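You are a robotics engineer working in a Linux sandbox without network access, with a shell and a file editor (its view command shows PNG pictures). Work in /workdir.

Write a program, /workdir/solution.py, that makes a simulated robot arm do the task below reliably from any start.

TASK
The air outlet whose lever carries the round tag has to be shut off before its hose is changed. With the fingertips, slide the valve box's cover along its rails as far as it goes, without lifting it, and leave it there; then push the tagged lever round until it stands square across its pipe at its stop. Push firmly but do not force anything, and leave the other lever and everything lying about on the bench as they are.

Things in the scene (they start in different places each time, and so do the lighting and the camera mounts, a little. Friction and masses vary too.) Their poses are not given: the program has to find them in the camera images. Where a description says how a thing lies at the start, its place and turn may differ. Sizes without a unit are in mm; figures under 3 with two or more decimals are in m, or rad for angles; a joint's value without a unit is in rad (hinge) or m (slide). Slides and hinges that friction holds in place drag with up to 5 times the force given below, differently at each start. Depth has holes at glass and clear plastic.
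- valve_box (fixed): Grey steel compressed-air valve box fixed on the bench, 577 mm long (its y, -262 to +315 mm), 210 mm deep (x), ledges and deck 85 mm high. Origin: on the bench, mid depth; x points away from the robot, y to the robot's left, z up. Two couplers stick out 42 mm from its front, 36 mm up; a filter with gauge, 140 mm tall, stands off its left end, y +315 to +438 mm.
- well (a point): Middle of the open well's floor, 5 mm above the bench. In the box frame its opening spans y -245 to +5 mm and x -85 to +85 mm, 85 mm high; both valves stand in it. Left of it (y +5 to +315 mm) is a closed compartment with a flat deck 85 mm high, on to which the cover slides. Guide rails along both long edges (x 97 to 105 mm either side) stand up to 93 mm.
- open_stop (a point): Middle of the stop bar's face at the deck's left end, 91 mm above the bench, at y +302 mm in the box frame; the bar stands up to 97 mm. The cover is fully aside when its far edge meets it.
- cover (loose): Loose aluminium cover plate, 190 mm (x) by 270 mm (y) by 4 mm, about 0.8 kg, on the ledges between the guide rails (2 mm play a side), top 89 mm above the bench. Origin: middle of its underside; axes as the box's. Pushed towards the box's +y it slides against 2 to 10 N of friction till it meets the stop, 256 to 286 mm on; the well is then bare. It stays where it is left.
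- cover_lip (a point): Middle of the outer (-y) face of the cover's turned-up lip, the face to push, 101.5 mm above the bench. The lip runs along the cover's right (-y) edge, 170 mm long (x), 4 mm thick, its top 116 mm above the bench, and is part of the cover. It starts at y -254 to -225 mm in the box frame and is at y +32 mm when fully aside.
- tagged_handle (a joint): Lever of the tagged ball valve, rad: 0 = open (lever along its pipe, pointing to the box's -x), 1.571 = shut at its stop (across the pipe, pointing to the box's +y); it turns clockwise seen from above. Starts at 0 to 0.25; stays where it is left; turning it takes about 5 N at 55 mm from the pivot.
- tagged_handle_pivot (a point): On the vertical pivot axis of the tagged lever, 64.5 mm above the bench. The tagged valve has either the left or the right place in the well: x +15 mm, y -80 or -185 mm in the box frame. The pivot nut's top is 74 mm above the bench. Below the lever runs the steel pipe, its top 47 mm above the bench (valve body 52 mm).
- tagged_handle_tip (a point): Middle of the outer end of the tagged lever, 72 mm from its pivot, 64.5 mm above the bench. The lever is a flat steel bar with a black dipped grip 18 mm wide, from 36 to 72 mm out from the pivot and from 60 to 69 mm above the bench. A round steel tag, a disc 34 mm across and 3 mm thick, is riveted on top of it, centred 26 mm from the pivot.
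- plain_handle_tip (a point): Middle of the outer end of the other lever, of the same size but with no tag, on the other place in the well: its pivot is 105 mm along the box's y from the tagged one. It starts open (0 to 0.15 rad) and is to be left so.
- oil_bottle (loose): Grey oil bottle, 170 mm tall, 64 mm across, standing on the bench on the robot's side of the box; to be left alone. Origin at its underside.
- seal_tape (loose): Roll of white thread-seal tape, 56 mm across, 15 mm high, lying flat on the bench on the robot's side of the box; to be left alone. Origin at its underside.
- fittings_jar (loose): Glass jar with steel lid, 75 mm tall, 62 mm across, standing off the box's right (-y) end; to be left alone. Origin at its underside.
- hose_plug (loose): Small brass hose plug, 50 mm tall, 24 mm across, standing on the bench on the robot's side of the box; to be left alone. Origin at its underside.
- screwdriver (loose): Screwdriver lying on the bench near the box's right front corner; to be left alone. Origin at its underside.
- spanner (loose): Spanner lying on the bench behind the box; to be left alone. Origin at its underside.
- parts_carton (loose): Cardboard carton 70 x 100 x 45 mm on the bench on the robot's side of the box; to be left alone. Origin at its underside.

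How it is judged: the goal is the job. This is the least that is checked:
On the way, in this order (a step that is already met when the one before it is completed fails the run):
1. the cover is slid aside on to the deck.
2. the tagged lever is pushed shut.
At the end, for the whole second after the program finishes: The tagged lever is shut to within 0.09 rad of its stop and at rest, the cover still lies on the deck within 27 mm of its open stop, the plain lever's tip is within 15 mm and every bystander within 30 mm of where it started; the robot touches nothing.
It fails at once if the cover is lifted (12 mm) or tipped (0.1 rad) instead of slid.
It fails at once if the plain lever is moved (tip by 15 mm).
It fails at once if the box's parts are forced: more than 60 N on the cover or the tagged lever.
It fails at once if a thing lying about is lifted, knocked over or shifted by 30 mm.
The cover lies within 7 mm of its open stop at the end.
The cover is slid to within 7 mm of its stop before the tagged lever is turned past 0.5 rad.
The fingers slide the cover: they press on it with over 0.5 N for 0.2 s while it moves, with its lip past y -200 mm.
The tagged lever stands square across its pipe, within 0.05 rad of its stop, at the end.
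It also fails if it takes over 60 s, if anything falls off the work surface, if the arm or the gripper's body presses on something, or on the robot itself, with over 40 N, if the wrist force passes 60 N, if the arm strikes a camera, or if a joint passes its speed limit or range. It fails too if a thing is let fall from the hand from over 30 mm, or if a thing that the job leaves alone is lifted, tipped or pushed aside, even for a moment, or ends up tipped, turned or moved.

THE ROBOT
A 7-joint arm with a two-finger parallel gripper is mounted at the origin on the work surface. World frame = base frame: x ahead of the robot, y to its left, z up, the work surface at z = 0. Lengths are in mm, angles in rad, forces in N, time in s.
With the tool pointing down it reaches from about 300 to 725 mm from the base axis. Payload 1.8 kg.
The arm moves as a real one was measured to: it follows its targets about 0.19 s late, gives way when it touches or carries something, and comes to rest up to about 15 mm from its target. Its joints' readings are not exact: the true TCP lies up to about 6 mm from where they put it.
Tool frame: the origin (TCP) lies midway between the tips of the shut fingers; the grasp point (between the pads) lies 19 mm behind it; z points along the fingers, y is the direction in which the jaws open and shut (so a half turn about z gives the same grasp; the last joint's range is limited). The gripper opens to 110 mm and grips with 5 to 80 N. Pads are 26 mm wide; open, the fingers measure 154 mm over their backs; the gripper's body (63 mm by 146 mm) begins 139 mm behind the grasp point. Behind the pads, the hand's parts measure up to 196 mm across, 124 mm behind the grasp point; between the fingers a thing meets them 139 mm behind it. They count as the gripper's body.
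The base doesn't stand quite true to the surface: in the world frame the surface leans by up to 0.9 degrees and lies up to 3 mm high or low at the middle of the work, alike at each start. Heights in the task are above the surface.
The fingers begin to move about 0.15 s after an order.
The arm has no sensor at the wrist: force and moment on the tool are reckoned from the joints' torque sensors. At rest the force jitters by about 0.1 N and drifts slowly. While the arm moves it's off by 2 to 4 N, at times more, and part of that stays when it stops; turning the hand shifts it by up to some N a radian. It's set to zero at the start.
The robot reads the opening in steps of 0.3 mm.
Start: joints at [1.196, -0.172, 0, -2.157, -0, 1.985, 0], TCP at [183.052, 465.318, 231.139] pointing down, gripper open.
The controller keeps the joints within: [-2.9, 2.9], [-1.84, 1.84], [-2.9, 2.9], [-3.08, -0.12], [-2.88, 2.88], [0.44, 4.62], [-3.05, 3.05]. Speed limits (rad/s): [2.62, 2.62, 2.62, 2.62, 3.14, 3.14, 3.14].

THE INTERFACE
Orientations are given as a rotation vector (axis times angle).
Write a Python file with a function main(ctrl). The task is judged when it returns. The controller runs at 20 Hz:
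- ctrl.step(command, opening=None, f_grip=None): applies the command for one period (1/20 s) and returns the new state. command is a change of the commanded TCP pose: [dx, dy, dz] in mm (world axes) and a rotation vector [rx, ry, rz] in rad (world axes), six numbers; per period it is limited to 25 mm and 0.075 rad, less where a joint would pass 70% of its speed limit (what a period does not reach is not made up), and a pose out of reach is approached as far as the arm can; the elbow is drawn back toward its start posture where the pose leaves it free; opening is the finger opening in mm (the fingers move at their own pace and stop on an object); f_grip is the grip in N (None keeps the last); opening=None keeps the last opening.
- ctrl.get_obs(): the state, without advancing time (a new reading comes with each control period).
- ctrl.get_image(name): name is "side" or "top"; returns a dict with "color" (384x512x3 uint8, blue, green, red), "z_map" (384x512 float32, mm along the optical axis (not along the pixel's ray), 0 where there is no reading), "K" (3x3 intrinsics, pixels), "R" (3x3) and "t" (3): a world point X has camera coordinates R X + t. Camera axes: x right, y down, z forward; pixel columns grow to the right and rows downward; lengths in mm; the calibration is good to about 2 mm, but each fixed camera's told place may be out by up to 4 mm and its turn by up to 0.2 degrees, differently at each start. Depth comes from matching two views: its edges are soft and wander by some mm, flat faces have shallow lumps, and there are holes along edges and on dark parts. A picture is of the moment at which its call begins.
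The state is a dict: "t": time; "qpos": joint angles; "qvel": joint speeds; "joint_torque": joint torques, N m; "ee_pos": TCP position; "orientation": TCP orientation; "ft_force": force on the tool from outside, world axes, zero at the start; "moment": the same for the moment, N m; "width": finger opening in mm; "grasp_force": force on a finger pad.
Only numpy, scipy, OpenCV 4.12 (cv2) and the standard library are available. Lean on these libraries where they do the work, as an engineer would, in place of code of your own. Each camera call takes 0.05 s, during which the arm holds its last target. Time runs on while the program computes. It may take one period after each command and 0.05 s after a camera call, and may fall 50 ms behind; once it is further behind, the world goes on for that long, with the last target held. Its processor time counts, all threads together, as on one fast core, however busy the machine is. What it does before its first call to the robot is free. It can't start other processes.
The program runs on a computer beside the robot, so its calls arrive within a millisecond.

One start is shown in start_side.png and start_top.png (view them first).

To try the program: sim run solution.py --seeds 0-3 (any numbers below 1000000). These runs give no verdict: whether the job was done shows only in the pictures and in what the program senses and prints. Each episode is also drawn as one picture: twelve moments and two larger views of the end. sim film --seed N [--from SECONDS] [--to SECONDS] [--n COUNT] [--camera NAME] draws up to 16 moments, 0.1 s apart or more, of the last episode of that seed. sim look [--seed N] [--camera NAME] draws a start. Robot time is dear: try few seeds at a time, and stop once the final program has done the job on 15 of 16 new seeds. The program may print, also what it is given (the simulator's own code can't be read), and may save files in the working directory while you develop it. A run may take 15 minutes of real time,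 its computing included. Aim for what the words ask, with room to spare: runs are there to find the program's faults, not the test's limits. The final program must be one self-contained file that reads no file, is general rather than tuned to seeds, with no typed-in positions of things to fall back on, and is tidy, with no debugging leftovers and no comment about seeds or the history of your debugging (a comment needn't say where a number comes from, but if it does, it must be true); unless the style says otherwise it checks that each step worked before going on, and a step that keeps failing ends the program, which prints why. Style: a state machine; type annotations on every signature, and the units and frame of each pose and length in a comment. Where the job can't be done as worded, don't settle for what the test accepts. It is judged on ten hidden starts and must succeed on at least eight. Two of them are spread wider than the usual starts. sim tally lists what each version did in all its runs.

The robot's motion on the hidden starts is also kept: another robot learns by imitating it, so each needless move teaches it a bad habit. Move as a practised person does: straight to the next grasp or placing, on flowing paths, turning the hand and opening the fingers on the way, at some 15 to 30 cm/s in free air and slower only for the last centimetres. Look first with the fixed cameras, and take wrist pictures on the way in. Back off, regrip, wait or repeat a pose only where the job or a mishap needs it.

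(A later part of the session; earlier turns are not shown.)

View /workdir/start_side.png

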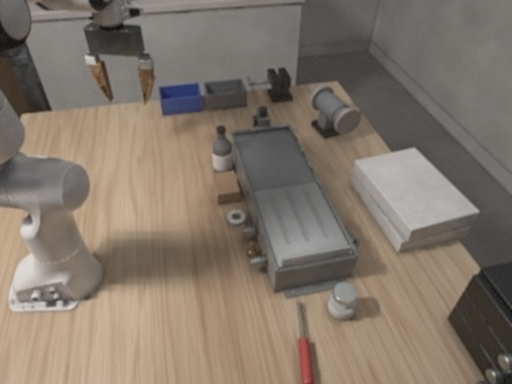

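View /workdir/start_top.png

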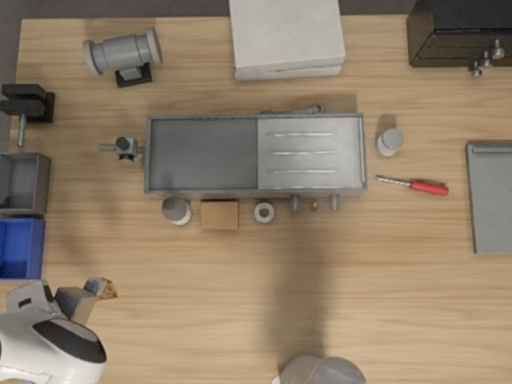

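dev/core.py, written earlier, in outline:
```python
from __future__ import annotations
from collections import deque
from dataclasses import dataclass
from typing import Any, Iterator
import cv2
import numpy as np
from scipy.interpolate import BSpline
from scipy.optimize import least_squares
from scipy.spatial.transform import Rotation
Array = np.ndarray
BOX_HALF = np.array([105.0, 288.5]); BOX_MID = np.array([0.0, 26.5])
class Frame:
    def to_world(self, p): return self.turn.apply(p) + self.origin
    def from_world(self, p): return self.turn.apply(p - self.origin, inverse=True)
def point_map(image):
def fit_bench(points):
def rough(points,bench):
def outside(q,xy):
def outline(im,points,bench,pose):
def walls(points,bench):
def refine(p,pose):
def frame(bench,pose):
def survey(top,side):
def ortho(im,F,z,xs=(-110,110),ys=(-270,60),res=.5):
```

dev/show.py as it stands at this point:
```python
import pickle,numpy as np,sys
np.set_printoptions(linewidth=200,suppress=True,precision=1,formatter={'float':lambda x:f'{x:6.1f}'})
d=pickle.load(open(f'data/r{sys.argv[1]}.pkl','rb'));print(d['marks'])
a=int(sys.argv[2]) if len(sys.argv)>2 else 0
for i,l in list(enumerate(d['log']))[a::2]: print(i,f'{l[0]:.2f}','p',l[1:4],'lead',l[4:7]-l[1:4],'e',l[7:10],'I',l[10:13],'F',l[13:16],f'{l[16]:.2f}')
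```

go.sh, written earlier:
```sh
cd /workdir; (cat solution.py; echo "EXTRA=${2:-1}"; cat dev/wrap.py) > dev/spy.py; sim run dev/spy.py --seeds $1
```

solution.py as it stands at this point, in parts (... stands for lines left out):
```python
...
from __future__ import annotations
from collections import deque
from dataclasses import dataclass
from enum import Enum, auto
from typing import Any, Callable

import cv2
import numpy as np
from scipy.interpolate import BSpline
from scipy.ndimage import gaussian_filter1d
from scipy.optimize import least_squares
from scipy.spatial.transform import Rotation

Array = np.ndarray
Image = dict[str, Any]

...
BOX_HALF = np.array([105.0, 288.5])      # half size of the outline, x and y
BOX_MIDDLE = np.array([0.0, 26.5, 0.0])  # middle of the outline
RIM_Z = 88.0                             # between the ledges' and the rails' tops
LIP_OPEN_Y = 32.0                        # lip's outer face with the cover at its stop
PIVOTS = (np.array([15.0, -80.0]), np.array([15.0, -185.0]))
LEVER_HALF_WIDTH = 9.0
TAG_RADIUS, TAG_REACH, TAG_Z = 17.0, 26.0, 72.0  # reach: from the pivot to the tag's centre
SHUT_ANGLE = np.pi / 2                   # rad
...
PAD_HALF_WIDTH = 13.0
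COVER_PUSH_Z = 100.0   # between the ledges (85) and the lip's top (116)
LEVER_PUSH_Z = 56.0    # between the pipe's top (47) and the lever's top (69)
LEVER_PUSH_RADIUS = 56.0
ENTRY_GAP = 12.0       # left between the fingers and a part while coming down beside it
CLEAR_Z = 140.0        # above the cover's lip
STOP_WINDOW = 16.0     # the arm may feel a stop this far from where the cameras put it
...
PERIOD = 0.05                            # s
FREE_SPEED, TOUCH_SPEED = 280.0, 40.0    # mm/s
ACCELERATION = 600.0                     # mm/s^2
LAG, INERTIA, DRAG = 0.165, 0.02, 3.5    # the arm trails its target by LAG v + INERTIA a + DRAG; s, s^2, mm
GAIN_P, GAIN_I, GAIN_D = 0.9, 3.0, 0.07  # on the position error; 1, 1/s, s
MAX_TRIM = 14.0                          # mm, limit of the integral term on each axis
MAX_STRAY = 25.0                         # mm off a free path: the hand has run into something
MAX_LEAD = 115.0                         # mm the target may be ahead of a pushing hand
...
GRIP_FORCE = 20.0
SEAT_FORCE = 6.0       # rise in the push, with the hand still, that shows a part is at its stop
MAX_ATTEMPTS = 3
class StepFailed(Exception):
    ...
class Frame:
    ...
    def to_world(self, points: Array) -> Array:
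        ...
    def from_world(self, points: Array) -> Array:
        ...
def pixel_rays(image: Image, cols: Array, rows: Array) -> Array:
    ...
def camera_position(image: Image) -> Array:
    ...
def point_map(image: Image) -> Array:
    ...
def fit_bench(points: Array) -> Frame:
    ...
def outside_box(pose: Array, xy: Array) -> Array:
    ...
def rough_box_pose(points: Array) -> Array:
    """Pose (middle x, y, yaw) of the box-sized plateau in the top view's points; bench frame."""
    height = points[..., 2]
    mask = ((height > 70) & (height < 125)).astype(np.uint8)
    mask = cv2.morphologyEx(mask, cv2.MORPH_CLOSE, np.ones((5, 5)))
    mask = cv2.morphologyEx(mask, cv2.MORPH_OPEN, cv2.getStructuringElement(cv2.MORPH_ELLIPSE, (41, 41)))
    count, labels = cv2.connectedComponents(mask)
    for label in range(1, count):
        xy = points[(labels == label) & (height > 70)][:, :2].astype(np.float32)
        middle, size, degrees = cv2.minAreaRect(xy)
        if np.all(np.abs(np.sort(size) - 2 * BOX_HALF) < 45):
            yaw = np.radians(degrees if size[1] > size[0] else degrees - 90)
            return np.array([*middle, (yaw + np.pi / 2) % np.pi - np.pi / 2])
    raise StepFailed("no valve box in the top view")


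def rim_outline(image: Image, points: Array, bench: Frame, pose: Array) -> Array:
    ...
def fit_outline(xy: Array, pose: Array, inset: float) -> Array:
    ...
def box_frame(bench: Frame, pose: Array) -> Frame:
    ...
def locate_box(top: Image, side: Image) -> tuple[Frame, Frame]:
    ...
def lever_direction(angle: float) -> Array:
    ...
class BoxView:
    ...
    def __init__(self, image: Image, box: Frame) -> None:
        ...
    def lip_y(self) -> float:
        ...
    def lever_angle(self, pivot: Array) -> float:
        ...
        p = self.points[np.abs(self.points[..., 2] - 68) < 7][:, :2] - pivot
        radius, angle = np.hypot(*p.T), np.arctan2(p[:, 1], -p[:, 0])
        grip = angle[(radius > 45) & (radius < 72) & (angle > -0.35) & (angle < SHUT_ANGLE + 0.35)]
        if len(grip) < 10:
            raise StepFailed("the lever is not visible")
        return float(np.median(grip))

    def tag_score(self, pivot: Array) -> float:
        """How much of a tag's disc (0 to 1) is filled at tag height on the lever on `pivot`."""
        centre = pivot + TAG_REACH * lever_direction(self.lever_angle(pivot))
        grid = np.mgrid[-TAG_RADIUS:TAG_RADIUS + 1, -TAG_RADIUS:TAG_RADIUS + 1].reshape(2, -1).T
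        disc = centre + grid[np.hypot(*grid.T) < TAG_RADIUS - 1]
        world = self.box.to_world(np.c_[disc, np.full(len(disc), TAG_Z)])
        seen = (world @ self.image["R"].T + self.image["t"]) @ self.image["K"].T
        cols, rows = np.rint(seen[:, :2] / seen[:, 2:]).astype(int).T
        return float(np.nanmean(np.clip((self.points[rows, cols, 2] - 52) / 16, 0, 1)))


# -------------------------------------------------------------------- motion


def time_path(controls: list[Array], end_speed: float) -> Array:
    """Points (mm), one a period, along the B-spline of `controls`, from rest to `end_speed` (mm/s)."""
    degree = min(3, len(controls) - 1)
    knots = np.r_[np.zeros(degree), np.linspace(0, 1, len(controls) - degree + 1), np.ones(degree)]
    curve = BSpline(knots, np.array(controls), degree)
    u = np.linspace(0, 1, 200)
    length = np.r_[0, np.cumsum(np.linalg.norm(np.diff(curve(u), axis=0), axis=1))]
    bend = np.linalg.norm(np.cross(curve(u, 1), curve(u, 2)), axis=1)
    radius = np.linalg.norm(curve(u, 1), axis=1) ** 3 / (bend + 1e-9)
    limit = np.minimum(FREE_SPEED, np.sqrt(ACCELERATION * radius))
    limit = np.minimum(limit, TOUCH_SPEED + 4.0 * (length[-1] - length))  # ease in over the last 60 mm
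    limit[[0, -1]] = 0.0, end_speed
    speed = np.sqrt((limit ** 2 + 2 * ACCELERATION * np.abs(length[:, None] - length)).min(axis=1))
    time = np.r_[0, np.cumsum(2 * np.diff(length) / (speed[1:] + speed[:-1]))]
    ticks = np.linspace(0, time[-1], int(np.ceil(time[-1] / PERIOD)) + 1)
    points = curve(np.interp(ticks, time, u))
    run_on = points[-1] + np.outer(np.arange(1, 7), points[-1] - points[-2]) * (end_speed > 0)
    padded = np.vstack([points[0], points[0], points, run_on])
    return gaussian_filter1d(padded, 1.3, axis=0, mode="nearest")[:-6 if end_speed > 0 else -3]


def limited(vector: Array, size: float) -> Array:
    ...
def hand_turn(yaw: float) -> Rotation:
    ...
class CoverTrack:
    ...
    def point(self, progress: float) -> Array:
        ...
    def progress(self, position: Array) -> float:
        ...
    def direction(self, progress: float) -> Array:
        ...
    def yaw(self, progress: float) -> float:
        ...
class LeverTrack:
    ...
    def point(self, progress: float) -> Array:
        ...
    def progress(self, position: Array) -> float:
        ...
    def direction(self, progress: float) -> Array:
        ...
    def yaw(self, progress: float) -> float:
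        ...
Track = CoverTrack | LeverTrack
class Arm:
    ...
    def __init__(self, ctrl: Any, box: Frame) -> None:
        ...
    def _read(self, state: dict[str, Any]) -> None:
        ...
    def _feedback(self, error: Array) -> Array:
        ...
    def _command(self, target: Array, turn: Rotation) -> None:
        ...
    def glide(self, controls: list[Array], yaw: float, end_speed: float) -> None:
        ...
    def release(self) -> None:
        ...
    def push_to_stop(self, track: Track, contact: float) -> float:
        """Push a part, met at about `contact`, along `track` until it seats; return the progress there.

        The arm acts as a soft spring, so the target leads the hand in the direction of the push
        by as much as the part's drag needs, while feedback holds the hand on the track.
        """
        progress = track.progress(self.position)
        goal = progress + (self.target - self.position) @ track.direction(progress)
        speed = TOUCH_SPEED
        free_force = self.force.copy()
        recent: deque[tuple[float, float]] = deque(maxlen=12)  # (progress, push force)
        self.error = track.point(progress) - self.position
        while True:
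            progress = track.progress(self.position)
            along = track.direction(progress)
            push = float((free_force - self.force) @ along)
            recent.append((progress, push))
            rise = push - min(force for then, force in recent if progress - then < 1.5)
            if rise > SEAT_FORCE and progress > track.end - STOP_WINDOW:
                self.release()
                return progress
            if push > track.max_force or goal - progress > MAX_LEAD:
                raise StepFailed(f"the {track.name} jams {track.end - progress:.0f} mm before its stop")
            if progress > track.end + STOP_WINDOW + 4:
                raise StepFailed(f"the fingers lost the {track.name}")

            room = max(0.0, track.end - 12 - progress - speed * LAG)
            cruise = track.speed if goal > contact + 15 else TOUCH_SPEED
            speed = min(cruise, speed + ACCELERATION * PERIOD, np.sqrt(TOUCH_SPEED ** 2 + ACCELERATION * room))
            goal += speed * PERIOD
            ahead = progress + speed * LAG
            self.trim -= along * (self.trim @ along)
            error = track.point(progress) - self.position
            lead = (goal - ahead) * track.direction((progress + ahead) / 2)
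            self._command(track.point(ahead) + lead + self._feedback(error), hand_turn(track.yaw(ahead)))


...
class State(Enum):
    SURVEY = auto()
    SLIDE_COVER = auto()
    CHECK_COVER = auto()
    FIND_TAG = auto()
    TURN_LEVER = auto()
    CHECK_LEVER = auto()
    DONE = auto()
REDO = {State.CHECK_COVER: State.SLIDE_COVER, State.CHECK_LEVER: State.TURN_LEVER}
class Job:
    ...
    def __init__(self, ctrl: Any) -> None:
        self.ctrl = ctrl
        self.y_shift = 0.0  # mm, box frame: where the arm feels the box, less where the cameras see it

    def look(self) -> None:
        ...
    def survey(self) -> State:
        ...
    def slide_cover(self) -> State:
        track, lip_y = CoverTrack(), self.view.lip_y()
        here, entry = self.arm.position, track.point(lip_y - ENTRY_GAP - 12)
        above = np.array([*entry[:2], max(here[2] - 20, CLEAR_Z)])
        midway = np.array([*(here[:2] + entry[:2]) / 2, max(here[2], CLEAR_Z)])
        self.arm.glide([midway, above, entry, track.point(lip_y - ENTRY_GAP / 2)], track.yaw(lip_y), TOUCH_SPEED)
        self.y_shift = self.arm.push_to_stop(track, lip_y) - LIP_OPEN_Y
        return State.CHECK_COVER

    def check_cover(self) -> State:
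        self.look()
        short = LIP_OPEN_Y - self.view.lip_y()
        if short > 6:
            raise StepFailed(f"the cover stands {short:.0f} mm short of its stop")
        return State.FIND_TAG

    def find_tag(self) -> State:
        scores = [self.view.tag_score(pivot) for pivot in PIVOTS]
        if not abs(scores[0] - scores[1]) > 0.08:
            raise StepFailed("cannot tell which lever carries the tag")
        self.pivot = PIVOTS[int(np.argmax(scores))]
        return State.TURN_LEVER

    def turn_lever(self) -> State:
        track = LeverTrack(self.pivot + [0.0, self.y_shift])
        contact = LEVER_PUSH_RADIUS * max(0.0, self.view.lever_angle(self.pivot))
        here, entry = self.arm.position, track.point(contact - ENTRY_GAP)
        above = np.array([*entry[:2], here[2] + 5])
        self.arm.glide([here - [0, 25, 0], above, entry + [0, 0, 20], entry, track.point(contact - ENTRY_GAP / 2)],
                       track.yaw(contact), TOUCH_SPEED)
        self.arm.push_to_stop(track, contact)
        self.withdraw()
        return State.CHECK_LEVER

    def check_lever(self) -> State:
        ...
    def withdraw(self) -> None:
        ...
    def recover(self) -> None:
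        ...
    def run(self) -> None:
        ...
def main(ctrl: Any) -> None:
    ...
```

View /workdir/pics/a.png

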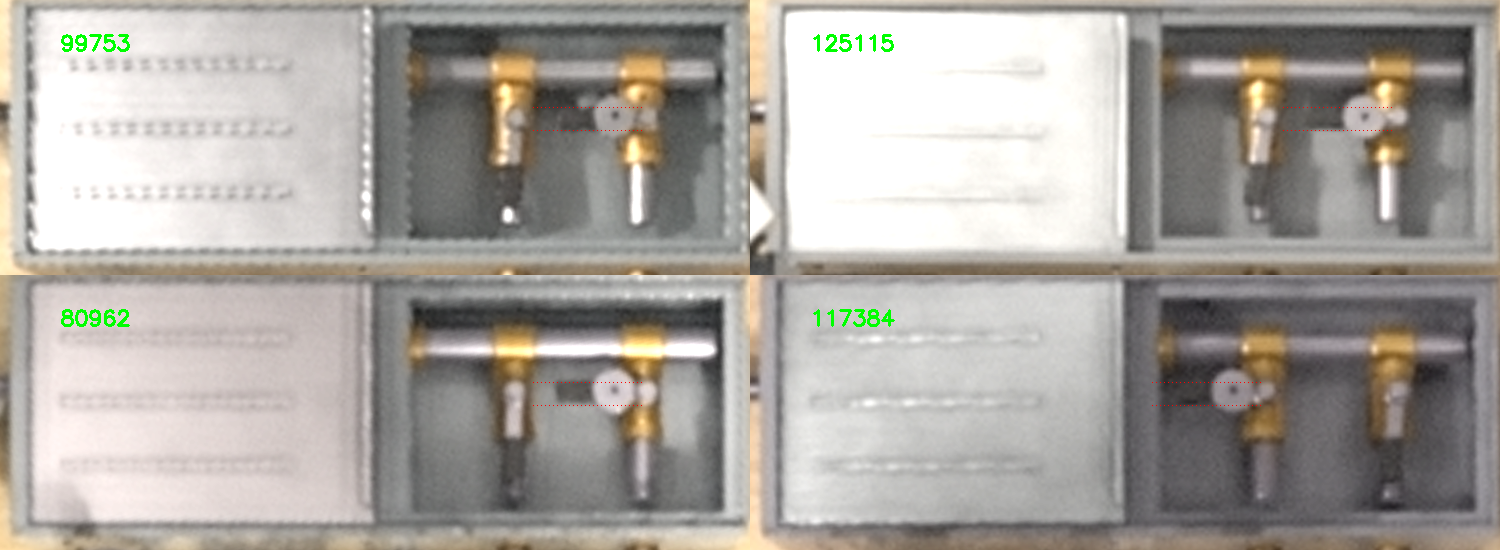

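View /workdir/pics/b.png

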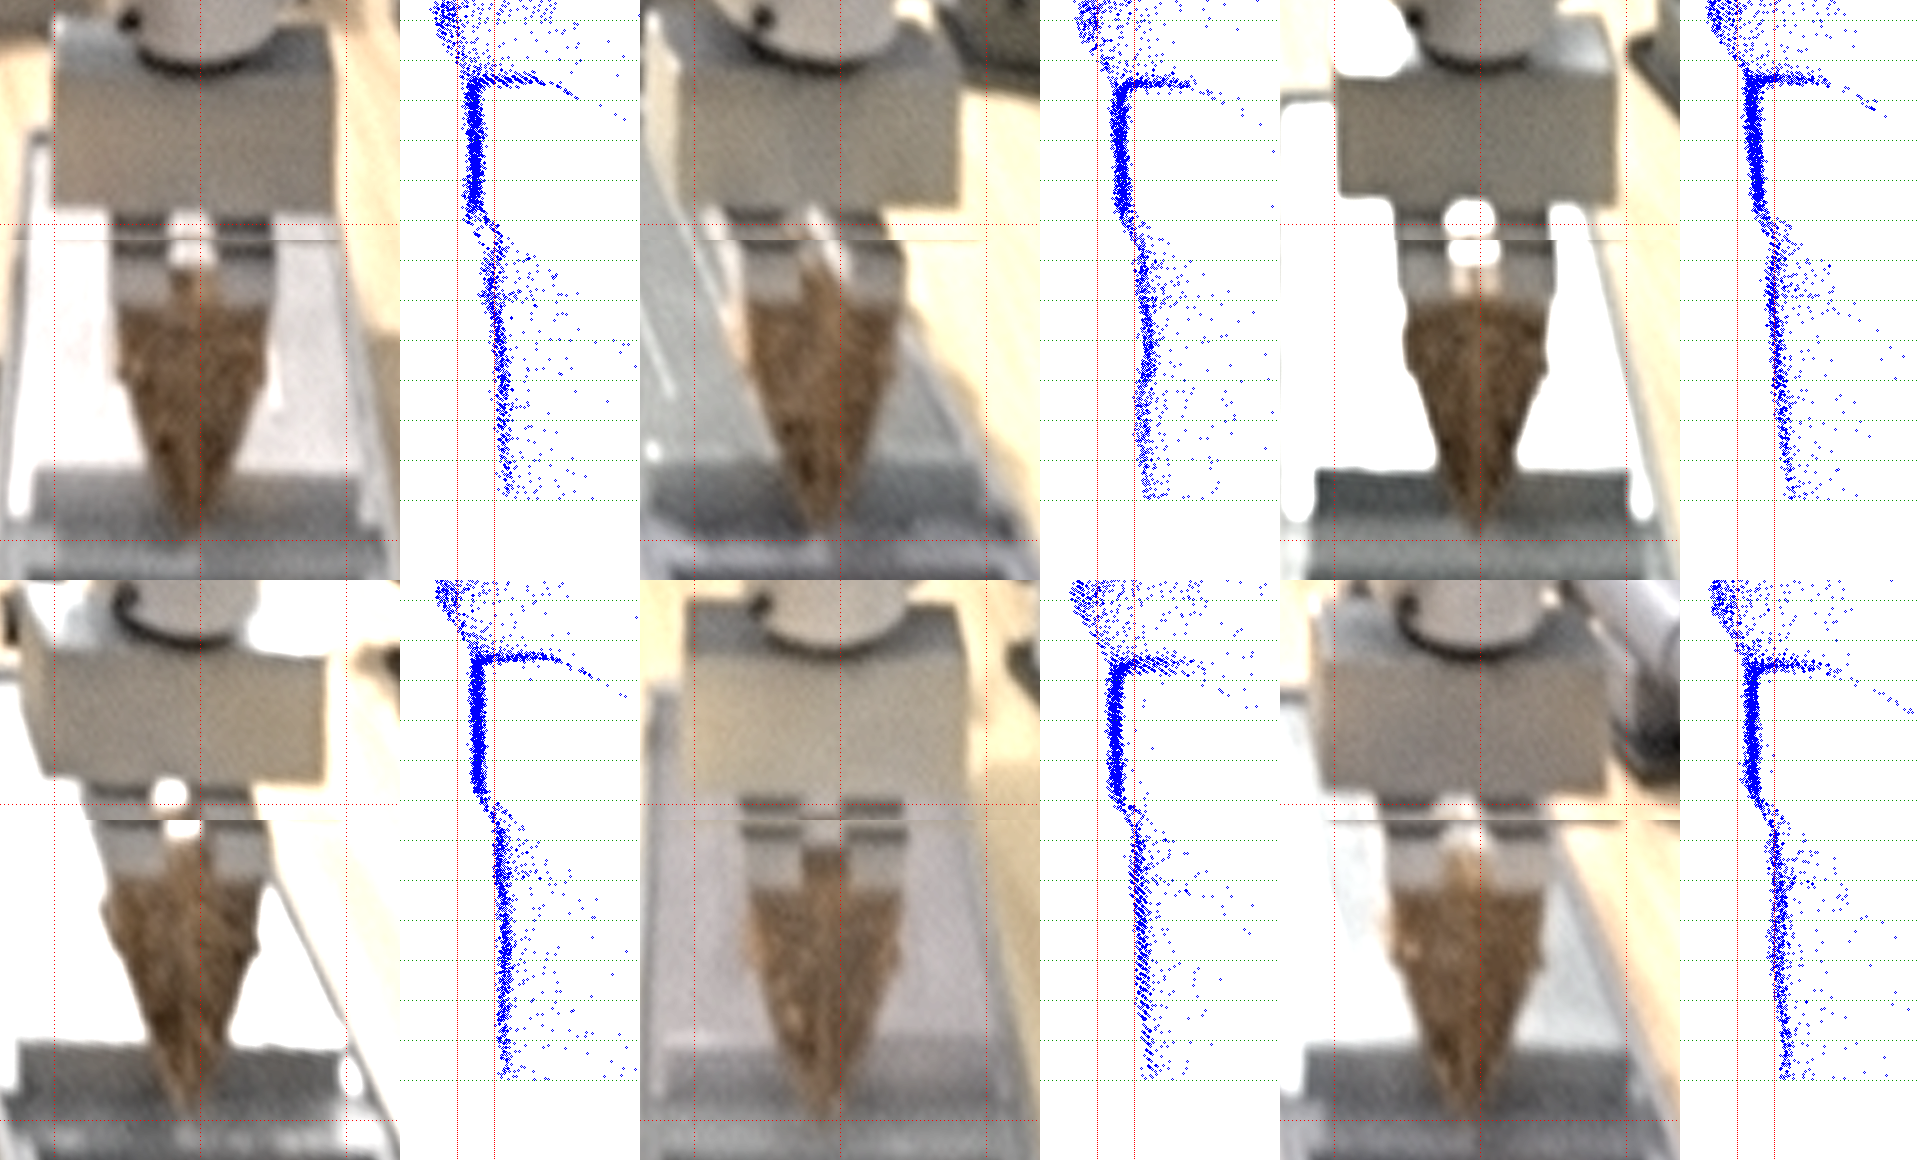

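```bash
cd /workdir; cat > dev/tag.py <<'E'
import sys;sys.path.insert(0,'dev');sys.path.insert(0,'.')
from core import ortho
from solution import *
import pickle,glob
rows=[]
for f in sorted(glob.glob('data/r*.pkl')):
    d=pickle.load(open(f,'rb'));tb,sb=locate_box(d['ims'][0][1],d['ims'][1][1]);_,im,o=d['ims'][2];v=BoxView(im,sb)
    box=Frame((tb.origin+sb.origin)/2,Rotation.concatenate([tb.turn,sb.turn]).mean());pb=box.from_world(o['ee_pos'])
    P=v.points.reshape(-1,3);q=P-pb;s=(abs(q[:,0])<45)&(abs(q[:,1]+13)<12)&(q[:,2]>30)&(q[:,2]<80)
    line=f'{f} fx {q[s,0].mean():.1f} n {s.sum()} | '
    r=[]
    for pv in PIVOTS:
        c,h=ortho(im,sb,72,(-65,35),(pv[1]-40,pv[1]+40),.5);r+=[cv2.convertScaleAbs(c,alpha=1.3),cv2.applyColorMap(np.clip((np.nan_to_num(h)-30)*5,0,255).astype('u1'),cv2.COLORMAP_TURBO)]
        # colour
        best=[]
        th=np.linspace(0,2*np.pi,24,endpoint=False);ring=np.c_[np.cos(th),np.sin(th)]
        for a in np.arange(-.1,.4,.05):
          for rr in (23,24.5,26,27.5,29):
            cen=pv+rr*lever_direction(a);pts=cen+np.array([7,10,13,21])[:,None,None]*ring
            W=sb.to_world(np.concatenate([pts,np.full((4,24,1),72)],-1));c=(W@im['R'].T+im['t'])@im['K'].T
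            col=cv2.remap(im['color'],(c[...,0]/c[...,2]).astype('f4'),(c[...,1]/c[...,2]).astype('f4'),cv2.INTER_LINEAR).astype(float)
            m=col[:3].mean((0,1));inn=np.linalg.norm(col[:3]-m,axis=-1).mean();out=np.median(np.linalg.norm(col[3]-m,axis=-1))
            best.append((out/(inn+3),a,rr))
        line+=f' depth {v.tag_score(pv):.2f} col {np.round(max(best),2)} ang {v.lever_angle(pv):.2f} |'
    print(line);rows.append(np.hstack(r))
if len(rows)%2: rows.append(rows[0]*0)
cv2.imwrite('pics/a.png',np.vstack([np.hstack(rows[i:i+2]) for i in range(0,len(rows),2)]))
E
python3 dev/tag.py; python3 dev/show.py 117384 50
```

View /workdir/pics/a.png

```text
data/r111239.pkl fx -5.8 n 253 |  depth 0.23 col [ 1.5 -0.1 29. ] ang -0.09 | depth 0.84 col [ 7.55  0.1  29.  ] ang 0.16 |
data/r117384.pkl fx -6.5 n 239 |  depth 0.75 col [ 6.53 -0.05 27.5 ] ang 0.08 | depth 0.54 col [ 1.5 -0.1 24.5] ang 0.02 |
data/r125115.pkl fx -4.3 n 276 |  depth 0.38 col [ 2.23 -0.1  26.  ] ang 0.08 | depth 0.85 col [40.87  0.1  29.  ] ang 0.14 |
data/r140909.pkl fx -9.7 n 221 |  depth 0.14 col [ 1.71 -0.1  27.5 ] ang 0.10 | depth 0.72 col [11.31  0.   29.  ] ang 0.11 |
data/r80962.pkl fx -8.5 n 234 |  depth 0.29 col [ 3.13  0.   23.  ] ang -0.03 | depth 0.76 col [ 5.72 -0.1  27.5 ] ang -0.00 |
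data/r99753.pkl fx -1.6 n 226 |  depth 0.42 col [ 1.83 -0.1  26.  ] ang -0.01 | depth 0.89 col [ 8.78  0.   27.5 ] ang 0.01 |
[(67, 124), (152, 209)]
50 2.65 p [ -63.2 -183.9  189.9] lead [  38.7  -43.0  -29.8] e [   2.1   -2.7   -4.0] I [   7.7   -3.0   -1.3] F [   1.5   -2.3    0.6] 1.56
52 2.75 p [ -48.2 -207.5  178.2] lead [  39.6  -32.9  -31.0] e [   1.6    0.4   -2.0] I [   8.1   -3.1   -2.1] F [  -0.3   -1.8    0.0] 1.56
54 2.85 p [ -34.4 -226.9  165.7] lead [  39.4  -25.6  -36.3] e [   3.2    2.0   -0.6] I [   9.0   -2.5   -2.4] F [  -0.2   -1.0    0.0] 1.56
56 2.95 p [ -19.9 -241.8  152.4] lead [  29.1  -16.5  -41.5] e [   3.3    1.0   -2.2] I [  10.0   -2.1   -2.9] F [   1.1   -1.2    0.7] 1.56
58 3.05 p [  -7.4 -252.7  135.8] lead [  14.5   -4.4  -36.0] e [   0.3    0.3   -3.8] I [  10.4   -2.0   -3.9] F [   0.6   -2.9   -0.0] 1.56
60 3.15 p [  -1.5 -258.8  116.3] lead [   8.7    8.5  -16.3] e [  -2.1    1.6   -0.8] I [   9.9   -1.7   -4.5] F [   1.6   -3.0    0.2] 1.56
62 3.25 p [  -1.5 -258.8  101.0] lead [  12.3   19.1    4.8] e [  -0.7    3.2    5.2] I [   9.5   -0.8   -3.4] F [  -0.1   -2.9   -1.2] 1.57
64 3.35 p [  -0.7 -251.4   95.9] lead [  12.6   11.3   10.6] e [   1.3    1.8    7.6] I [   9.8   -0.1   -1.1] F [  -1.0   -1.9   -1.1] 1.58
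66 3.45 p [   4.6 -243.2   98.5] lead [   0.1   -0.5    0.6] e [  -1.8   -3.2    4.1] I [   9.6   -0.6    0.4] F [  -0.1   -0.8   -1.2] 1.59
68 3.55 p [   7.1 -240.8   99.7] lead [  -8.3    1.0   -0.4] e [  -6.7    0.0    0.3] I [   7.9    0.0    0.7] F [   0.1   -1.6   -2.0] 1.59
70 3.65 p [   6.3 -241.0   98.8] lead [  -6.5    5.3    3.2] e [  -6.9    0.0    0.6] I [   5.8    0.0    0.8] F [   0.4   -2.1   -1.6] 1.58
72 3.75 p [   4.7 -240.2   98.1] lead [  -4.1    8.4    5.5] e [  -5.3    0.0    1.8] I [   4.0    0.0    1.3] F [   0.3   -3.7   -1.4] 1.58
74 3.85 p [   4.4 -238.2   98.8] lead [  -5.3   10.5    4.2] e [  -4.4    0.0    1.6] I [   2.7    0.0    1.8] F [  -0.4   -4.6   -0.8] 1.58
76 3.95 p [   4.3 -234.4   99.5] lead [  -6.9   12.1    2.7] e [  -4.4    0.0    0.8] I [   1.4    0.0    2.1] F [  -0.8   -3.8   -0.5] 1.58
78 4.05 p [   3.1 -229.2   99.6] lead [  -5.8   18.5    2.7] e [  -3.8    0.0    0.3] I [   0.1    0.0    2.2] F [   0.9   -3.8    1.3] 1.58
80 4.15 p [   1.7 -222.0   99.6] lead [  -3.5   27.7    3.1] e [  -2.4    0.0    0.4] I [  -0.7    0.0    2.4] F [   0.6   -4.4   -0.8] 1.58
82 4.25 p [   1.2 -210.4   99.7] lead [  -2.8   33.2    3.2] e [  -1.3    0.0    0.4] I [  -1.1    0.0    2.5] F [   0.2   -4.1   -0.2] 1.58
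84 4.35 p [   1.4 -194.2   99.8] lead [  -4.1   34.0    2.9] e [  -1.2    0.0    0.3] I [  -1.5    0.0    2.6] F [   0.3   -2.4    0.7] 1.58
86 4.45 p [   1.2 -175.9   99.7] lead [  -4.4   32.7    3.2] e [  -1.4    0.0    0.2] I [  -1.9    0.0    2.6] F [   0.8   -1.3    1.3] 1.58
88 4.55 p [   0.9 -157.7   99.9] lead [  -3.9   31.5    2.9] e [  -1.1    0.0    0.2] I [  -2.2    0.0    2.7] F [   1.2   -3.8    0.0] 1.58
90 4.65 p [   0.2 -140.0  100.2] lead [  -2.7   30.8    2.1] e [  -0.6    0.0   -0.1] I [  -2.5    0.0    2.7] F [   1.4   -2.0    0.3] 1.58
92 4.75 p [  -0.8 -122.8  100.2] lead [  -0.8   30.6    2.0] e [   0.3    0.0   -0.3] I [  -2.4    0.0    2.6] F [   0.8   -2.2    0.4] 1.58
94 4.85 p [  -2.1 -106.1   99.9] lead [   2.1   30.8    2.9] e [   1.4    0.0   -0.1] I [  -2.1    0.0    2.6] F [   0.7   -2.1   -0.2] 1.58
96 4.95 p [  -3.7  -89.5  100.1] lead [   6.3   31.2    2.7] e [   3.0    0.0    0.2] I [  -1.3    0.0    2.6] F [  -0.4   -2.4    0.3] 1.58
98 5.05 p [  -4.2  -72.6  101.7] lead [   8.2   31.4   -0.8] e [   4.1    0.0   -0.8] I [  -0.2    0.0    2.5] F [   0.2   -0.5    0.3] 1.58
100 5.15 p [  -3.7  -55.7  103.2] lead [   8.0   31.3   -5.0] e [   4.0    0.0   -2.6] I [   1.0    0.0    1.9] F [   0.7   -2.1    1.5] 1.58
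102 5.25 p [  -3.1  -39.0  103.2] lead [   7.8   29.1   -5.7] e [   3.4    0.0   -3.4] I [   2.1    0.0    0.9] F [   1.0   -2.4    1.9] 1.58
104 5.35 p [  -2.5  -23.1  102.1] lead [   7.7   24.8   -4.0] e [   2.8    0.0   -2.7] I [   3.0    0.0   -0.0] F [   1.1   -2.7    0.3] 1.58
106 5.45 p [  -1.5   -8.8  101.1] lead [   6.5   19.1   -2.3] e [   2.1    0.0   -1.6] I [   3.7    0.0   -0.6] F [   1.6   -2.7   -1.3] 1.58
108 5.55 p [  -0.3    2.9  100.6] lead [   4.3   12.3   -1.7] e [   0.9    0.0   -0.8] I [   4.0    0.0   -0.9] F [   1.7   -2.7   -0.2] 1.58
110 5.65 p [   0.6   11.1  100.3] lead [   2.5    8.1   -1.6] e [  -0.3    0.0   -0.5] I [   4.1    0.0   -1.0] F [   0.4   -3.6   -0.4] 1.58
112 5.75 p [   0.8   15.9  100.1] lead [   2.3    7.3   -1.1] e [  -0.7    0.0   -0.2] I [   3.8    0.0   -1.1] F [   1.6   -3.2    0.7] 1.58
114 5.85 p [   1.0   16.5   99.9] lead [   1.5   10.8   -1.0] e [  -0.9    0.0   -0.0] I [   3.6    0.0   -1.1] F [   0.3   -6.0    1.2] 1.58
116 5.95 p [   1.2   16.6   99.8] lead [   1.0   14.6   -0.7] e [  -1.1    0.0    0.1] I [   3.3    0.0   -1.1] F [   0.0   -6.6    1.6] 1.58
118 6.05 p [   1.1   16.7   99.9] lead [   0.8   18.5   -1.0] e [  -1.1    0.0    0.1] I [   2.9    0.0   -1.0] F [   0.8   -7.4    1.5] 1.58
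120 6.15 p [   1.1   16.8  100.0] lead [   0.4   22.5   -1.1] e [  -1.1    0.0    0.0] I [   2.6    0.0   -1.0] F [   0.5   -8.9    1.8] 1.58
122 6.25 p [   1.1   16.8  100.1] lead [   0.2   12.2   -0.6] e [  -1.1    0.0   -0.0] I [   0.0    0.0    0.0] F [   0.5  -10.0    1.5] 1.58
124 6.40 p [   1.4   15.7  100.1] lead [  -0.5   -4.1    0.0] e [  -0.0   -0.0    0.0] I [  -0.0   -0.0    0.0] F [   0.3   -1.7    0.1] 1.58
126 6.50 p [   2.0   14.0  100.1] lead [  -3.6  -14.9    0.2] e [  -0.5    0.9    0.0] I [  -0.1    0.2    0.0] F [   2.0    0.3    0.6] 1.57
128 6.60 p [   3.3    9.3   99.9] lead [ -12.0  -28.1    1.0] e [  -1.7    0.4    0.1] I [  -0.5    0.4    0.0] F [   1.2   -0.0   -0.3] 1.57
130 6.70 p [   2.9   -1.4   98.6] lead [ -22.5  -38.3    4.6] e [  -3.8   -0.6    0.9] I [  -1.5    0.3    0.2] F [   2.4   -0.3    1.1] 1.56
132 6.80 p [  -2.3  -19.4   97.3] lead [ -25.8  -42.4    8.7] e [  -3.9    0.1    2.7] I [  -2.7    0.2    0.9] F [   1.8   -1.1   -0.4] 1.55
134 6.90 p [ -10.2  -42.0   98.1] lead [ -24.3  -39.7    6.3] e [  -2.1    1.8    3.4] I [  -3.5    0.7    1.9] F [  -0.3   -0.9   -1.0] 1.54
136 7.00 p [ -18.1  -65.3  100.5] lead [ -22.1  -28.8   -3.9] e [  -1.4    2.3    1.4] I [  -3.9    1.3    2.5] F [   0.1   -0.9   -0.3] 1.53
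138 7.10 p [ -25.4  -85.3  100.8] lead [ -18.6  -16.0  -13.9] e [  -1.8    2.2   -1.4] I [  -4.4    2.0    2.3] F [   1.5   -2.6    1.2] 1.51
140 7.20 p [ -32.4  -98.6   96.0] lead [ -11.8   -7.6  -16.4] e [  -1.3    1.3   -1.9] I [  -4.8    2.5    1.7] F [  -0.4   -2.8    1.0] 1.50
142 7.30 p [ -38.3 -105.4   87.6] lead [  -2.5   -4.1  -15.6] e [   0.9   -0.7    0.4] I [  -4.8    2.4    1.6] F [  -1.0   -2.3   -1.0] 1.49
144 7.40 p [ -41.9 -108.6   79.7] lead [   5.2   -1.8  -18.4] e [   3.6   -2.0    1.9] I [  -3.9    1.9    2.1] F [   0.2   -2.1   -0.9] 1.49
146 7.50 p [ -41.8 -110.6   73.2] lead [   4.6    4.9  -20.2] e [   4.8   -1.4   -1.2] I [  -2.5    1.4    2.1] F [   0.7   -0.4    0.4] 1.49
148 7.60 p [ -40.0 -110.9   65.8] lead [  -3.2   12.7  -15.0] e [   2.9    0.4   -4.2] I [  -1.4    1.4    1.0] F [   0.6   -1.7   -0.3] 1.49
150 7.70 p [ -40.7 -107.8   58.2] lead [  -5.8   13.4   -4.6] e [   1.0    1.0   -2.8] I [  -1.0    1.7   -0.1] F [   0.7   -2.7   -0.9] 1.49
152 7.80 p [ -44.2 -102.1   53.6] lead [   2.4   10.0    3.0] e [   1.6    0.0    0.7] I [  -0.6   -0.0   -0.1] F [  -0.6   -0.9   -0.7] 1.50
154 7.90 p [ -45.5  -97.2   53.1] lead [   5.2    9.0    7.2] e [   2.8   -0.2    3.1] I [   0.2   -0.0    0.7] F [  -0.8   -1.4   -0.7] 1.49
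156 8.00 p [ -45.0  -96.8   53.6] lead [   3.8   12.8    6.2] e [   2.0   -0.3    2.7] I [   0.8   -0.1    1.6] F [  -1.0   -4.2   -1.3] 1.44
158 8.10 p [ -45.0  -96.8   53.6] lead [   4.7   19.4    6.7] e [   1.7   -0.2    2.4] I [   1.4   -0.2    2.3] F [  -3.6   -5.2    0.7] 1.38
160 8.20 p [ -45.8  -96.7   53.5] lead [   8.5   25.4    7.9] e [   2.1   -0.3    2.5] I [   1.9   -0.2    3.0] F [  -4.1   -7.7    2.7] 1.32
162 8.30 p [ -46.3  -94.9   53.6] lead [  11.3   29.8    8.3] e [   2.7   -0.4    2.5] I [   2.7   -0.4    3.8] F [  -3.2   -8.0    0.2] 1.29
164 8.40 p [ -46.4  -90.8   54.1] lead [  13.1   31.6    7.8] e [   2.2   -0.4    2.1] I [   3.4   -0.6    4.4] F [  -0.1   -7.8   -3.2] 1.27
166 8.50 p [ -46.0  -85.3   54.2] lead [  14.9   32.0    8.3] e [   1.4   -0.4    1.8] I [   3.8   -1.0    5.0] F [  -1.1   -7.3   -2.2] 1.24
168 8.60 p [ -45.5  -79.4   54.2] lead [  17.9   31.4    8.9] e [   0.6   -0.2    1.8] I [   3.9   -1.5    5.5] F [  -2.2   -7.4   -2.3] 1.18
170 8.70 p [ -44.8  -73.6   54.3] lead [  21.4   30.4    9.4] e [   0.3   -0.2    1.8] I [   3.8   -1.9    6.1] F [  -2.1   -8.1   -1.8] 1.10
172 8.80 p [ -43.8  -67.9   54.4] lead [  25.2   29.0    9.6] e [   0.3   -0.2    1.7] I [   3.7   -2.4    6.6] F [  -4.1   -7.0   -2.4] 1.01
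174 8.90 p [ -42.3  -62.3   54.5] lead [  29.1   27.1    9.9] e [   0.4   -0.3    1.6] I [   3.6   -2.8    7.1] F [  -3.7   -6.9   -3.4] 0.92
176 9.00 p [ -40.3  -56.9   54.6] lead [  32.8   24.8   10.2] e [   0.5   -0.4    1.5] I [   3.4   -3.2    7.5] F [  -5.1   -5.0   -3.0] 0.83
178 9.10 p [ -37.6  -51.8   54.9] lead [  36.0   22.0   10.1] e [   0.5   -0.6    1.3] I [   3.3   -3.7    7.9] F [  -5.2   -3.2   -1.9] 0.74
180 9.20 p [ -34.0  -47.0   55.6] lead [  38.2   19.5    8.9] e [   0.3   -0.4    0.8] I [   3.0   -4.1    8.2] F [  -4.0   -2.6   -1.4] 0.64
182 9.30 p [ -29.6  -42.5   56.2] lead [  39.8   16.8    7.6] e [  -0.1    0.2    0.1] I [   2.5   -4.4    8.3] F [  -5.7   -2.4   -0.2] 0.55
184 9.40 p [ -25.0  -38.0   56.5] lead [  40.5   12.5    7.1] e [  -0.2    0.5   -0.4] I [   2.0   -4.5    8.2] F [  -5.1   -1.4   -1.5] 0.45
186 9.50 p [ -20.0  -33.8   56.5] lead [  39.7    7.2    7.0] e [  -0.2    0.5   -0.5] I [   1.4   -4.5    8.0] F [  -5.3   -1.5   -1.4] 0.37
188 9.60 p [ -15.3  -30.5   56.5] lead [  39.0    2.9    6.9] e [  -0.1    0.4   -0.5] I [   0.9   -4.5    7.9] F [  -5.8    0.1   -0.3] 0.29
190 9.70 p [ -10.9  -28.2   56.7] lead [  38.4   -0.6    6.4] e [  -0.0    0.1   -0.6] I [   0.5   -4.5    7.7] F [  -4.5    1.7   -0.7] 0.19
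192 9.80 p [  -6.2  -26.8   57.1] lead [  37.4   -2.3    5.4] e [  -0.0    0.5   -0.9] I [   0.1   -4.4    7.5] F [  -4.1    2.1   -0.8] 0.11
194 9.90 p [  -1.9  -25.5   57.2] lead [  37.0   -4.4    4.8] e [   0.1    1.0   -1.2] I [  -0.2   -4.1    7.1] F [  -5.2    1.6   -0.5] 0.06
196 10.00 p [   0.3  -24.9   57.1] lead [  38.4   -6.2    4.7] e [   0.1    1.1   -1.1] I [  -0.5   -3.7    6.8] F [  -6.2    0.9    1.2] 0.04
198 10.10 p [   0.3  -24.9   57.2] lead [  42.3   -7.0    3.8] e [   0.1    1.0   -1.3] I [  -0.4   -3.4    6.4] F [  -6.8    1.3    0.2] 0.03
200 10.20 p [   0.4  -24.9   57.3] lead [  46.2   -7.2    3.6] e [   0.1    1.1   -1.3] I [  -0.4   -3.1    6.1] F [  -7.8    1.9    0.4] 0.03
202 10.30 p [   0.4  -25.0   57.4] lead [  50.2   -7.5    3.1] e [   0.2    1.2   -1.3] I [  -0.4   -2.8    5.7] F [  -8.8    2.0    0.6] 0.03
204 10.40 p [   0.5  -25.0   57.5] lead [  54.1   -7.9    2.5] e [   0.2    1.2   -1.4] I [  -0.3   -2.4    5.3] F [ -10.2    2.0    1.7] 0.02
206 10.50 p [   0.4  -25.0   57.4] lead [  27.1   -4.0    1.3] e [   0.2    1.2   -1.4] I [   0.0    0.0    0.0] F [ -10.4    3.1    2.9] 0.02
208 10.60 p [  -0.3  -24.7   57.2] lead [   0.8   -0.3    0.3] e [   0.2    1.2   -1.4] I [   0.0    0.0    0.0] F [  -3.3   -0.1    3.2] 0.02
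210 10.70 p [  -0.8  -24.3   56.5] lead [  -8.7   -1.0    4.6] e [   0.1   -0.2    0.2] I [   0.0   -0.0    0.0] F [   2.4   -1.7    2.0] 0.01
212 10.80 p [  -1.1  -24.0   55.8] lead [ -17.2   -1.7   20.8] e [  -1.1   -0.6    1.6] I [  -0.2   -0.2    0.4] F [   5.1   -1.3    0.7] 0.01
214 10.90 p [  -5.9  -24.3   59.1] lead [ -12.7   -1.2   38.8] e [  -2.9   -0.6    3.7] I [  -1.0   -0.4    1.3] F [   3.7   -2.1   -0.6] 0.01
216 11.00 p [  -7.8  -23.5   71.3] lead [  -7.9   -2.4   46.1] e [  -1.4   -0.5    4.1] I [  -1.5   -0.5    2.6] F [   3.9   -1.6   -3.0] 0.01
218 11.10 p [  -7.0  -22.3   91.2] lead [ -13.7   -6.1   35.5] e [  -4.1   -1.9    1.2] I [  -2.5   -1.0    3.2] F [   5.5   -0.9   -0.4] 0.01
220 11.20 p [  -8.6  -22.5  111.4] lead [ -11.3   -6.2   16.6] e [  -4.5   -2.4   -2.2] I [  -3.9   -1.7    2.8] F [   5.4   -1.9    1.3] 0.01
222 11.30 p [ -10.0  -23.0  126.0] lead [  -8.4   -5.5    5.0] e [  -2.8   -2.0   -4.6] I [  -4.8   -2.3    1.6] F [   4.5   -0.5    0.7] 0.01
224 11.40 p [ -10.4  -23.8  132.5] lead [  -9.1   -4.4    5.5] e [  -2.1   -1.3   -3.9] I [  -5.5   -2.8    0.3] F [   4.5   -0.7   -0.3] 0.01
226 11.50 p [ -11.3  -24.6  134.1] lead [  -8.1   -3.0   10.5] e [  -1.6   -0.5    0.3] I [  -6.0   -3.0    0.0] F [   4.4   -1.2   -0.9] 0.01
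228 11.60 p [ -12.9  -24.8  135.4] lead [  -4.8   -2.6   10.3] e [  -0.3    0.1    3.8] I [  -6.2   -3.0    1.0] F [   4.7   -0.2   -0.9] 0.01
230 11.70 p [ -13.3  -24.3  138.2] lead [  -3.6   -3.9    4.9] e [   1.0   -0.1    3.1] I [  -6.0   -3.0    2.0] F [   4.2   -0.0    0.3] 0.01
```

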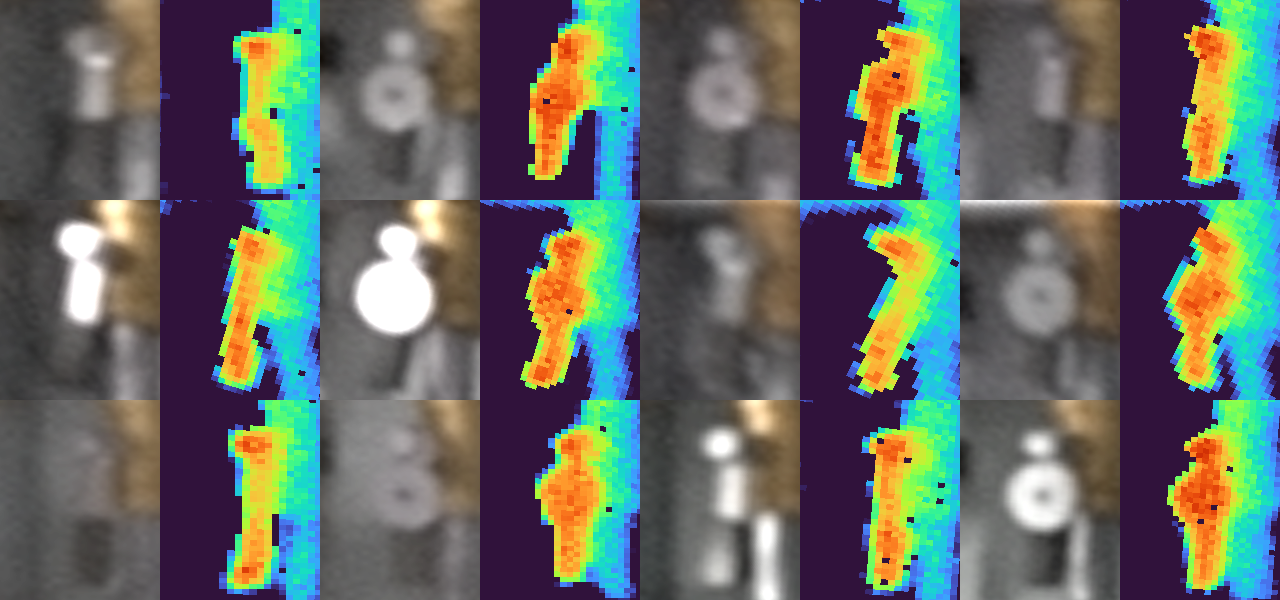

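```bash
cd /workdir; python3 - <<'E'
s=open('solution.py').read()
def rep(a,b):
    global s
    assert s.count(a)==1,a
    s=s.replace(a,b)
def between(a,b,new):
    global s
    i=s.index(a);j=s.index(b,i);s=s[:i]+new+s[j:]
rep("import gaussian_filter1d","import binary_fill_holes, gaussian_filter1d")
rep("""    mask = cv2.morphologyEx(mask, cv2.MORPH_CLOSE, np.ones((5, 5)))
""","""    mask = binary_fill_holes(cv2.morphologyEx(mask, cv2.MORPH_CLOSE, np.ones((5, 5)))).astype(np.uint8)
""")
rep("2 * BOX_HALF) < 45","2 * BOX_HALF) < 60")
between("    def tag_score","\n\n# -------------------------------------------------------------------- motion",'''    def finger_x(self, tcp: Array) -> float:
        """x of the shut fingers' middle, when the arm reports its TCP at `tcp`, pads' side to the camera."""
        x, y, z = np.moveaxis(self.points - tcp, -1, 0)
        face = x[(np.abs(x) < 45) & (np.abs(y + PAD_HALF_WIDTH) < 16) & (z > 30) & (z < 80)]
        if len(face) < 50:
            raise StepFailed("the fingers are not visible")
        return float(tcp[0] + face.mean())

    def tag_score(self, pivot: Array) -> float:
        """How well a disc shows on the lever on `pivot`: raised, of one colour, and unlike its surround."""
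        centres = np.array([pivot + reach * lever_direction(angle)
                            for angle in np.arange(-0.1, 0.41, 0.05)
                            for reach in TAG_REACH + np.linspace(-3, 3, 5)])
        round_ring = np.array([lever_direction(a) for a in np.linspace(0, 2 * np.pi, 24, endpoint=False)])
        radii = TAG_RADIUS + np.array([-10, -7, -4, 4])  # three rings on the disc and one around it
        xy = centres[:, None, None] + radii[:, None, None] * round_ring
        world = self.box.to_world(np.insert(xy, 2, TAG_Z, axis=-1))
        seen = (world @ self.image["R"].T + self.image["t"]) @ self.image["K"].T
        cols, rows = np.moveaxis(np.rint(seen[..., :2] / seen[..., 2:]).astype(int), -1, 0)

        colour = self.image["color"][rows, cols].astype(float)
        unlike = np.linalg.norm(colour - colour[:, :3].mean(axis=(1, 2), keepdims=True), axis=-1)
        contrast = np.median(unlike[:, 3], axis=1) / (unlike[:, :3].mean(axis=(1, 2)) + 3)
        height = np.nan_to_num(self.points[rows[:, :3], cols[:, :3], 2], nan=60.0)
        raised = np.clip((height - 52) / 16, 0, 1).mean(axis=(1, 2))
        return float((contrast * raised ** 2).max())
''')
rep("TOUCH_SPEED + 4.0 * (length[-1] - length))  # ease in over the last 60 mm","TOUCH_SPEED + 3.0 * (length[-1] - length))  # ease in over the last 80 mm")
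rep("""        goal = progress + (self.target - self.position) @ track.direction(progress)
        speed = TOUCH_SPEED
""","""        speed = TOUCH_SPEED
        goal = progress + speed * LAG + DRAG
""")
rep("self.y_shift = 0.0  # mm, box frame: where the arm feels the box, less where the cameras see it","self.shift = np.zeros(2)  # x, y in mm, box frame: the arm's reading less the fingers' true place")
rep("self.y_shift = self.arm","self.shift[1] = self.arm")
rep("self.pivot + [0.0, self.y_shift]","self.pivot + self.shift")
rep("""        return State.FIND_TAG
""","""        self.shift[0] = self.arm.position[0] - self.view.finger_x(self.arm.position)
        return State.FIND_TAG
""")
rep("if not abs(scores[0] - scores[1]) > 0.08:","if max(scores) < 1.5 * min(scores):")
open('solution.py','w').write(s)
E
cat > dev/off.py <<'E'
import sys;sys.path.insert(0,'.')
import solution as S
from solution import *
import pickle,glob,time
r0=S.rough_box_pose
def r(p):
    global last
    last=r0(p);return last
S.rough_box_pose=r
f0=S.box_frame
poses=[]
def bf(b,p): poses.append(p);return f0(b,p)
S.box_frame=bf
for f in sorted(glob.glob('data/r*.pkl')):
    d=pickle.load(open(f,'rb'));tb,sb=locate_box(d['ims'][0][1],d['ims'][1][1]);t=time.process_time();v=BoxView(d['ims'][2][1],sb)
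    print(f,[round(v.tag_score(p),2) for p in PIVOTS],round(v.lip_y(),1),round(time.process_time()-t,3),'rough err',(last-poses[-2]).round(2),'side-top',(poses[-1]-poses[-2]).round(3))
E
OMP_NUM_THREADS=1 python3 dev/off.py; bash dev/go.sh 6-9
```

```text
data/r111239.pkl [0.1, 6.0] 32.7 0.043 rough err [ 3.36  0.62 -0.  ] side-top [-2.463 -2.529  0.007]
data/r117384.pkl [4.89, 0.53] 31.5 0.034 rough err [ 3.53  0.18 -0.  ] side-top [0.036 1.077 0.006]
data/r125115.pkl [0.45, 30.3] 33.4 0.043 rough err [ 2.43 -0.15 -0.  ] side-top [4.686e+00 5.600e-01 4.000e-03]
data/r140909.pkl [0.17, 8.63] 32.1 0.028 rough err [ 1.86  1.5  -0.  ] side-top [ 9.179 -6.87   0.   ]
data/r80962.pkl [0.47, 4.44] 33.2 0.032 rough err [ 2.55 -0.37  0.  ] side-top [ 2.252e+00 -4.265e+00 -1.000e-03]
data/r99753.pkl [0.35, 7.4] 32.8 0.035 rough err [ 2.31 -0.78  0.  ] side-top [ 4.083  0.645 -0.   ]
seed 6: ran (15.2 s, 0.05 s of it while the program computed)
  peaks (forces smoothed over 0.04 s; joint_speed as a share of its limit): {'wrist_N': 24.1, 'joint_speed': 0.31}
  printed:
    cover: t 3.6-6.2 contact -229.2 stop err -4.4 z 97.6..102.6 xy err 4.6 maxlead 36 glide err [10.  5.  4.]
    tag -80.0 3.95 angle 0.23 lip 33.1
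    tag -185.0 0.46 angle -0.06 lip 33.1
    lever: t 7.7-10.7 contact 12.9 stop err 1.3 z 54.0..55.9 xy err 3.3 maxlead 77 glide err [4. 2. 3.]
    Done: the cover is at its stop and the tagged lever is shut.
    final angle 1.5
    end t 11.95 box [525. 100.   5.] -0.06
    key 103346
seed 7: ran (15.25 s, 0.05 s of it while the program computed)
  peaks (forces smoothed over 0.04 s; joint_speed as a share of its limit): {'wrist_N': 30.33, 'joint_speed': 0.33}
  printed:
    cover: t 3.0-5.6 contact -240.3 stop err -2.1 z 98.9..100.9 xy err 2.2 maxlead 42 glide err [8. 5. 2.]
    tag -80.0 0.16 angle -0.05 lip 31.6
    tag -185.0 5.12 angle 0.14 lip 31.6
    lever: t 7.5-10.7 contact 8.1 stop err -0.5 z 55.2..56.5 xy err 3.9 maxlead 88 glide err [4. 2. 3.]
    Done: the cover is at its stop and the tagged lever is shut.
    final angle 1.55
    end t 12.0 box [500. 282.   1.] -0.12
    key 75361
seed 8: ran (14.9 s, 0.05 s of it while the program computed)
  peaks (forces smoothed over 0.04 s; joint_speed as a share of its limit): {'wrist_N': 19.34, 'joint_speed': 0.37}
  printed:
    cover: t 3.4-6.1 contact -229.3 stop err 1.1 z 97.2..102.9 xy err 4.5 maxlead 36 glide err [10.  5.  5.]
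    tag -80.0 4.37 angle 0.05 lip 32.6
    tag -185.0 0.32 angle 0.1 lip 32.6
    lever: t 7.6-10.3 contact 2.9 stop err -1.0 z 53.4..55.5 xy err 3.6 maxlead 66 glide err [4. 3. 3.]
    Done: the cover is at its stop and the tagged lever is shut.
    final angle 1.48
    end t 11.65 box [508. 204.   1.] 0.12
    key 85946
seed 9: ran (15.05 s, 0.05 s of it while the program computed)
  peaks (forces smoothed over 0.04 s; joint_speed as a share of its limit): {'wrist_N': 17.28, 'joint_speed': 0.32}
  printed:
    cover: t 3.5-6.2 contact -225.1 stop err -5.0 z 97.9..102.2 xy err 4.8 maxlead 36 glide err [10.  4.  4.]
    tag -80.0 3.62 angle 0.15 lip 32.9
    tag -185.0 0.18 angle -0.02 lip 32.9
    lever: t 7.8-10.5 contact 8.5 stop err 2.4 z 53.0..55.3 xy err 1.5 maxlead 61 glide err [4. 3. 3.]
    Done: the cover is at its stop and the tagged lever is shut.
    final angle 1.58
    end t 11.8 box [534. 157.   2.] 0.12
    key 139168
seed 6 drawn, picture: /workdir/pics/film_17_6.png
seed 7 drawn, picture: /workdir/pics/film_17_7.png
seed 8 drawn, picture: /workdir/pics/film_17_8.png
seed 9 drawn, picture: /workdir/pics/film_17_9.png
4 run
```

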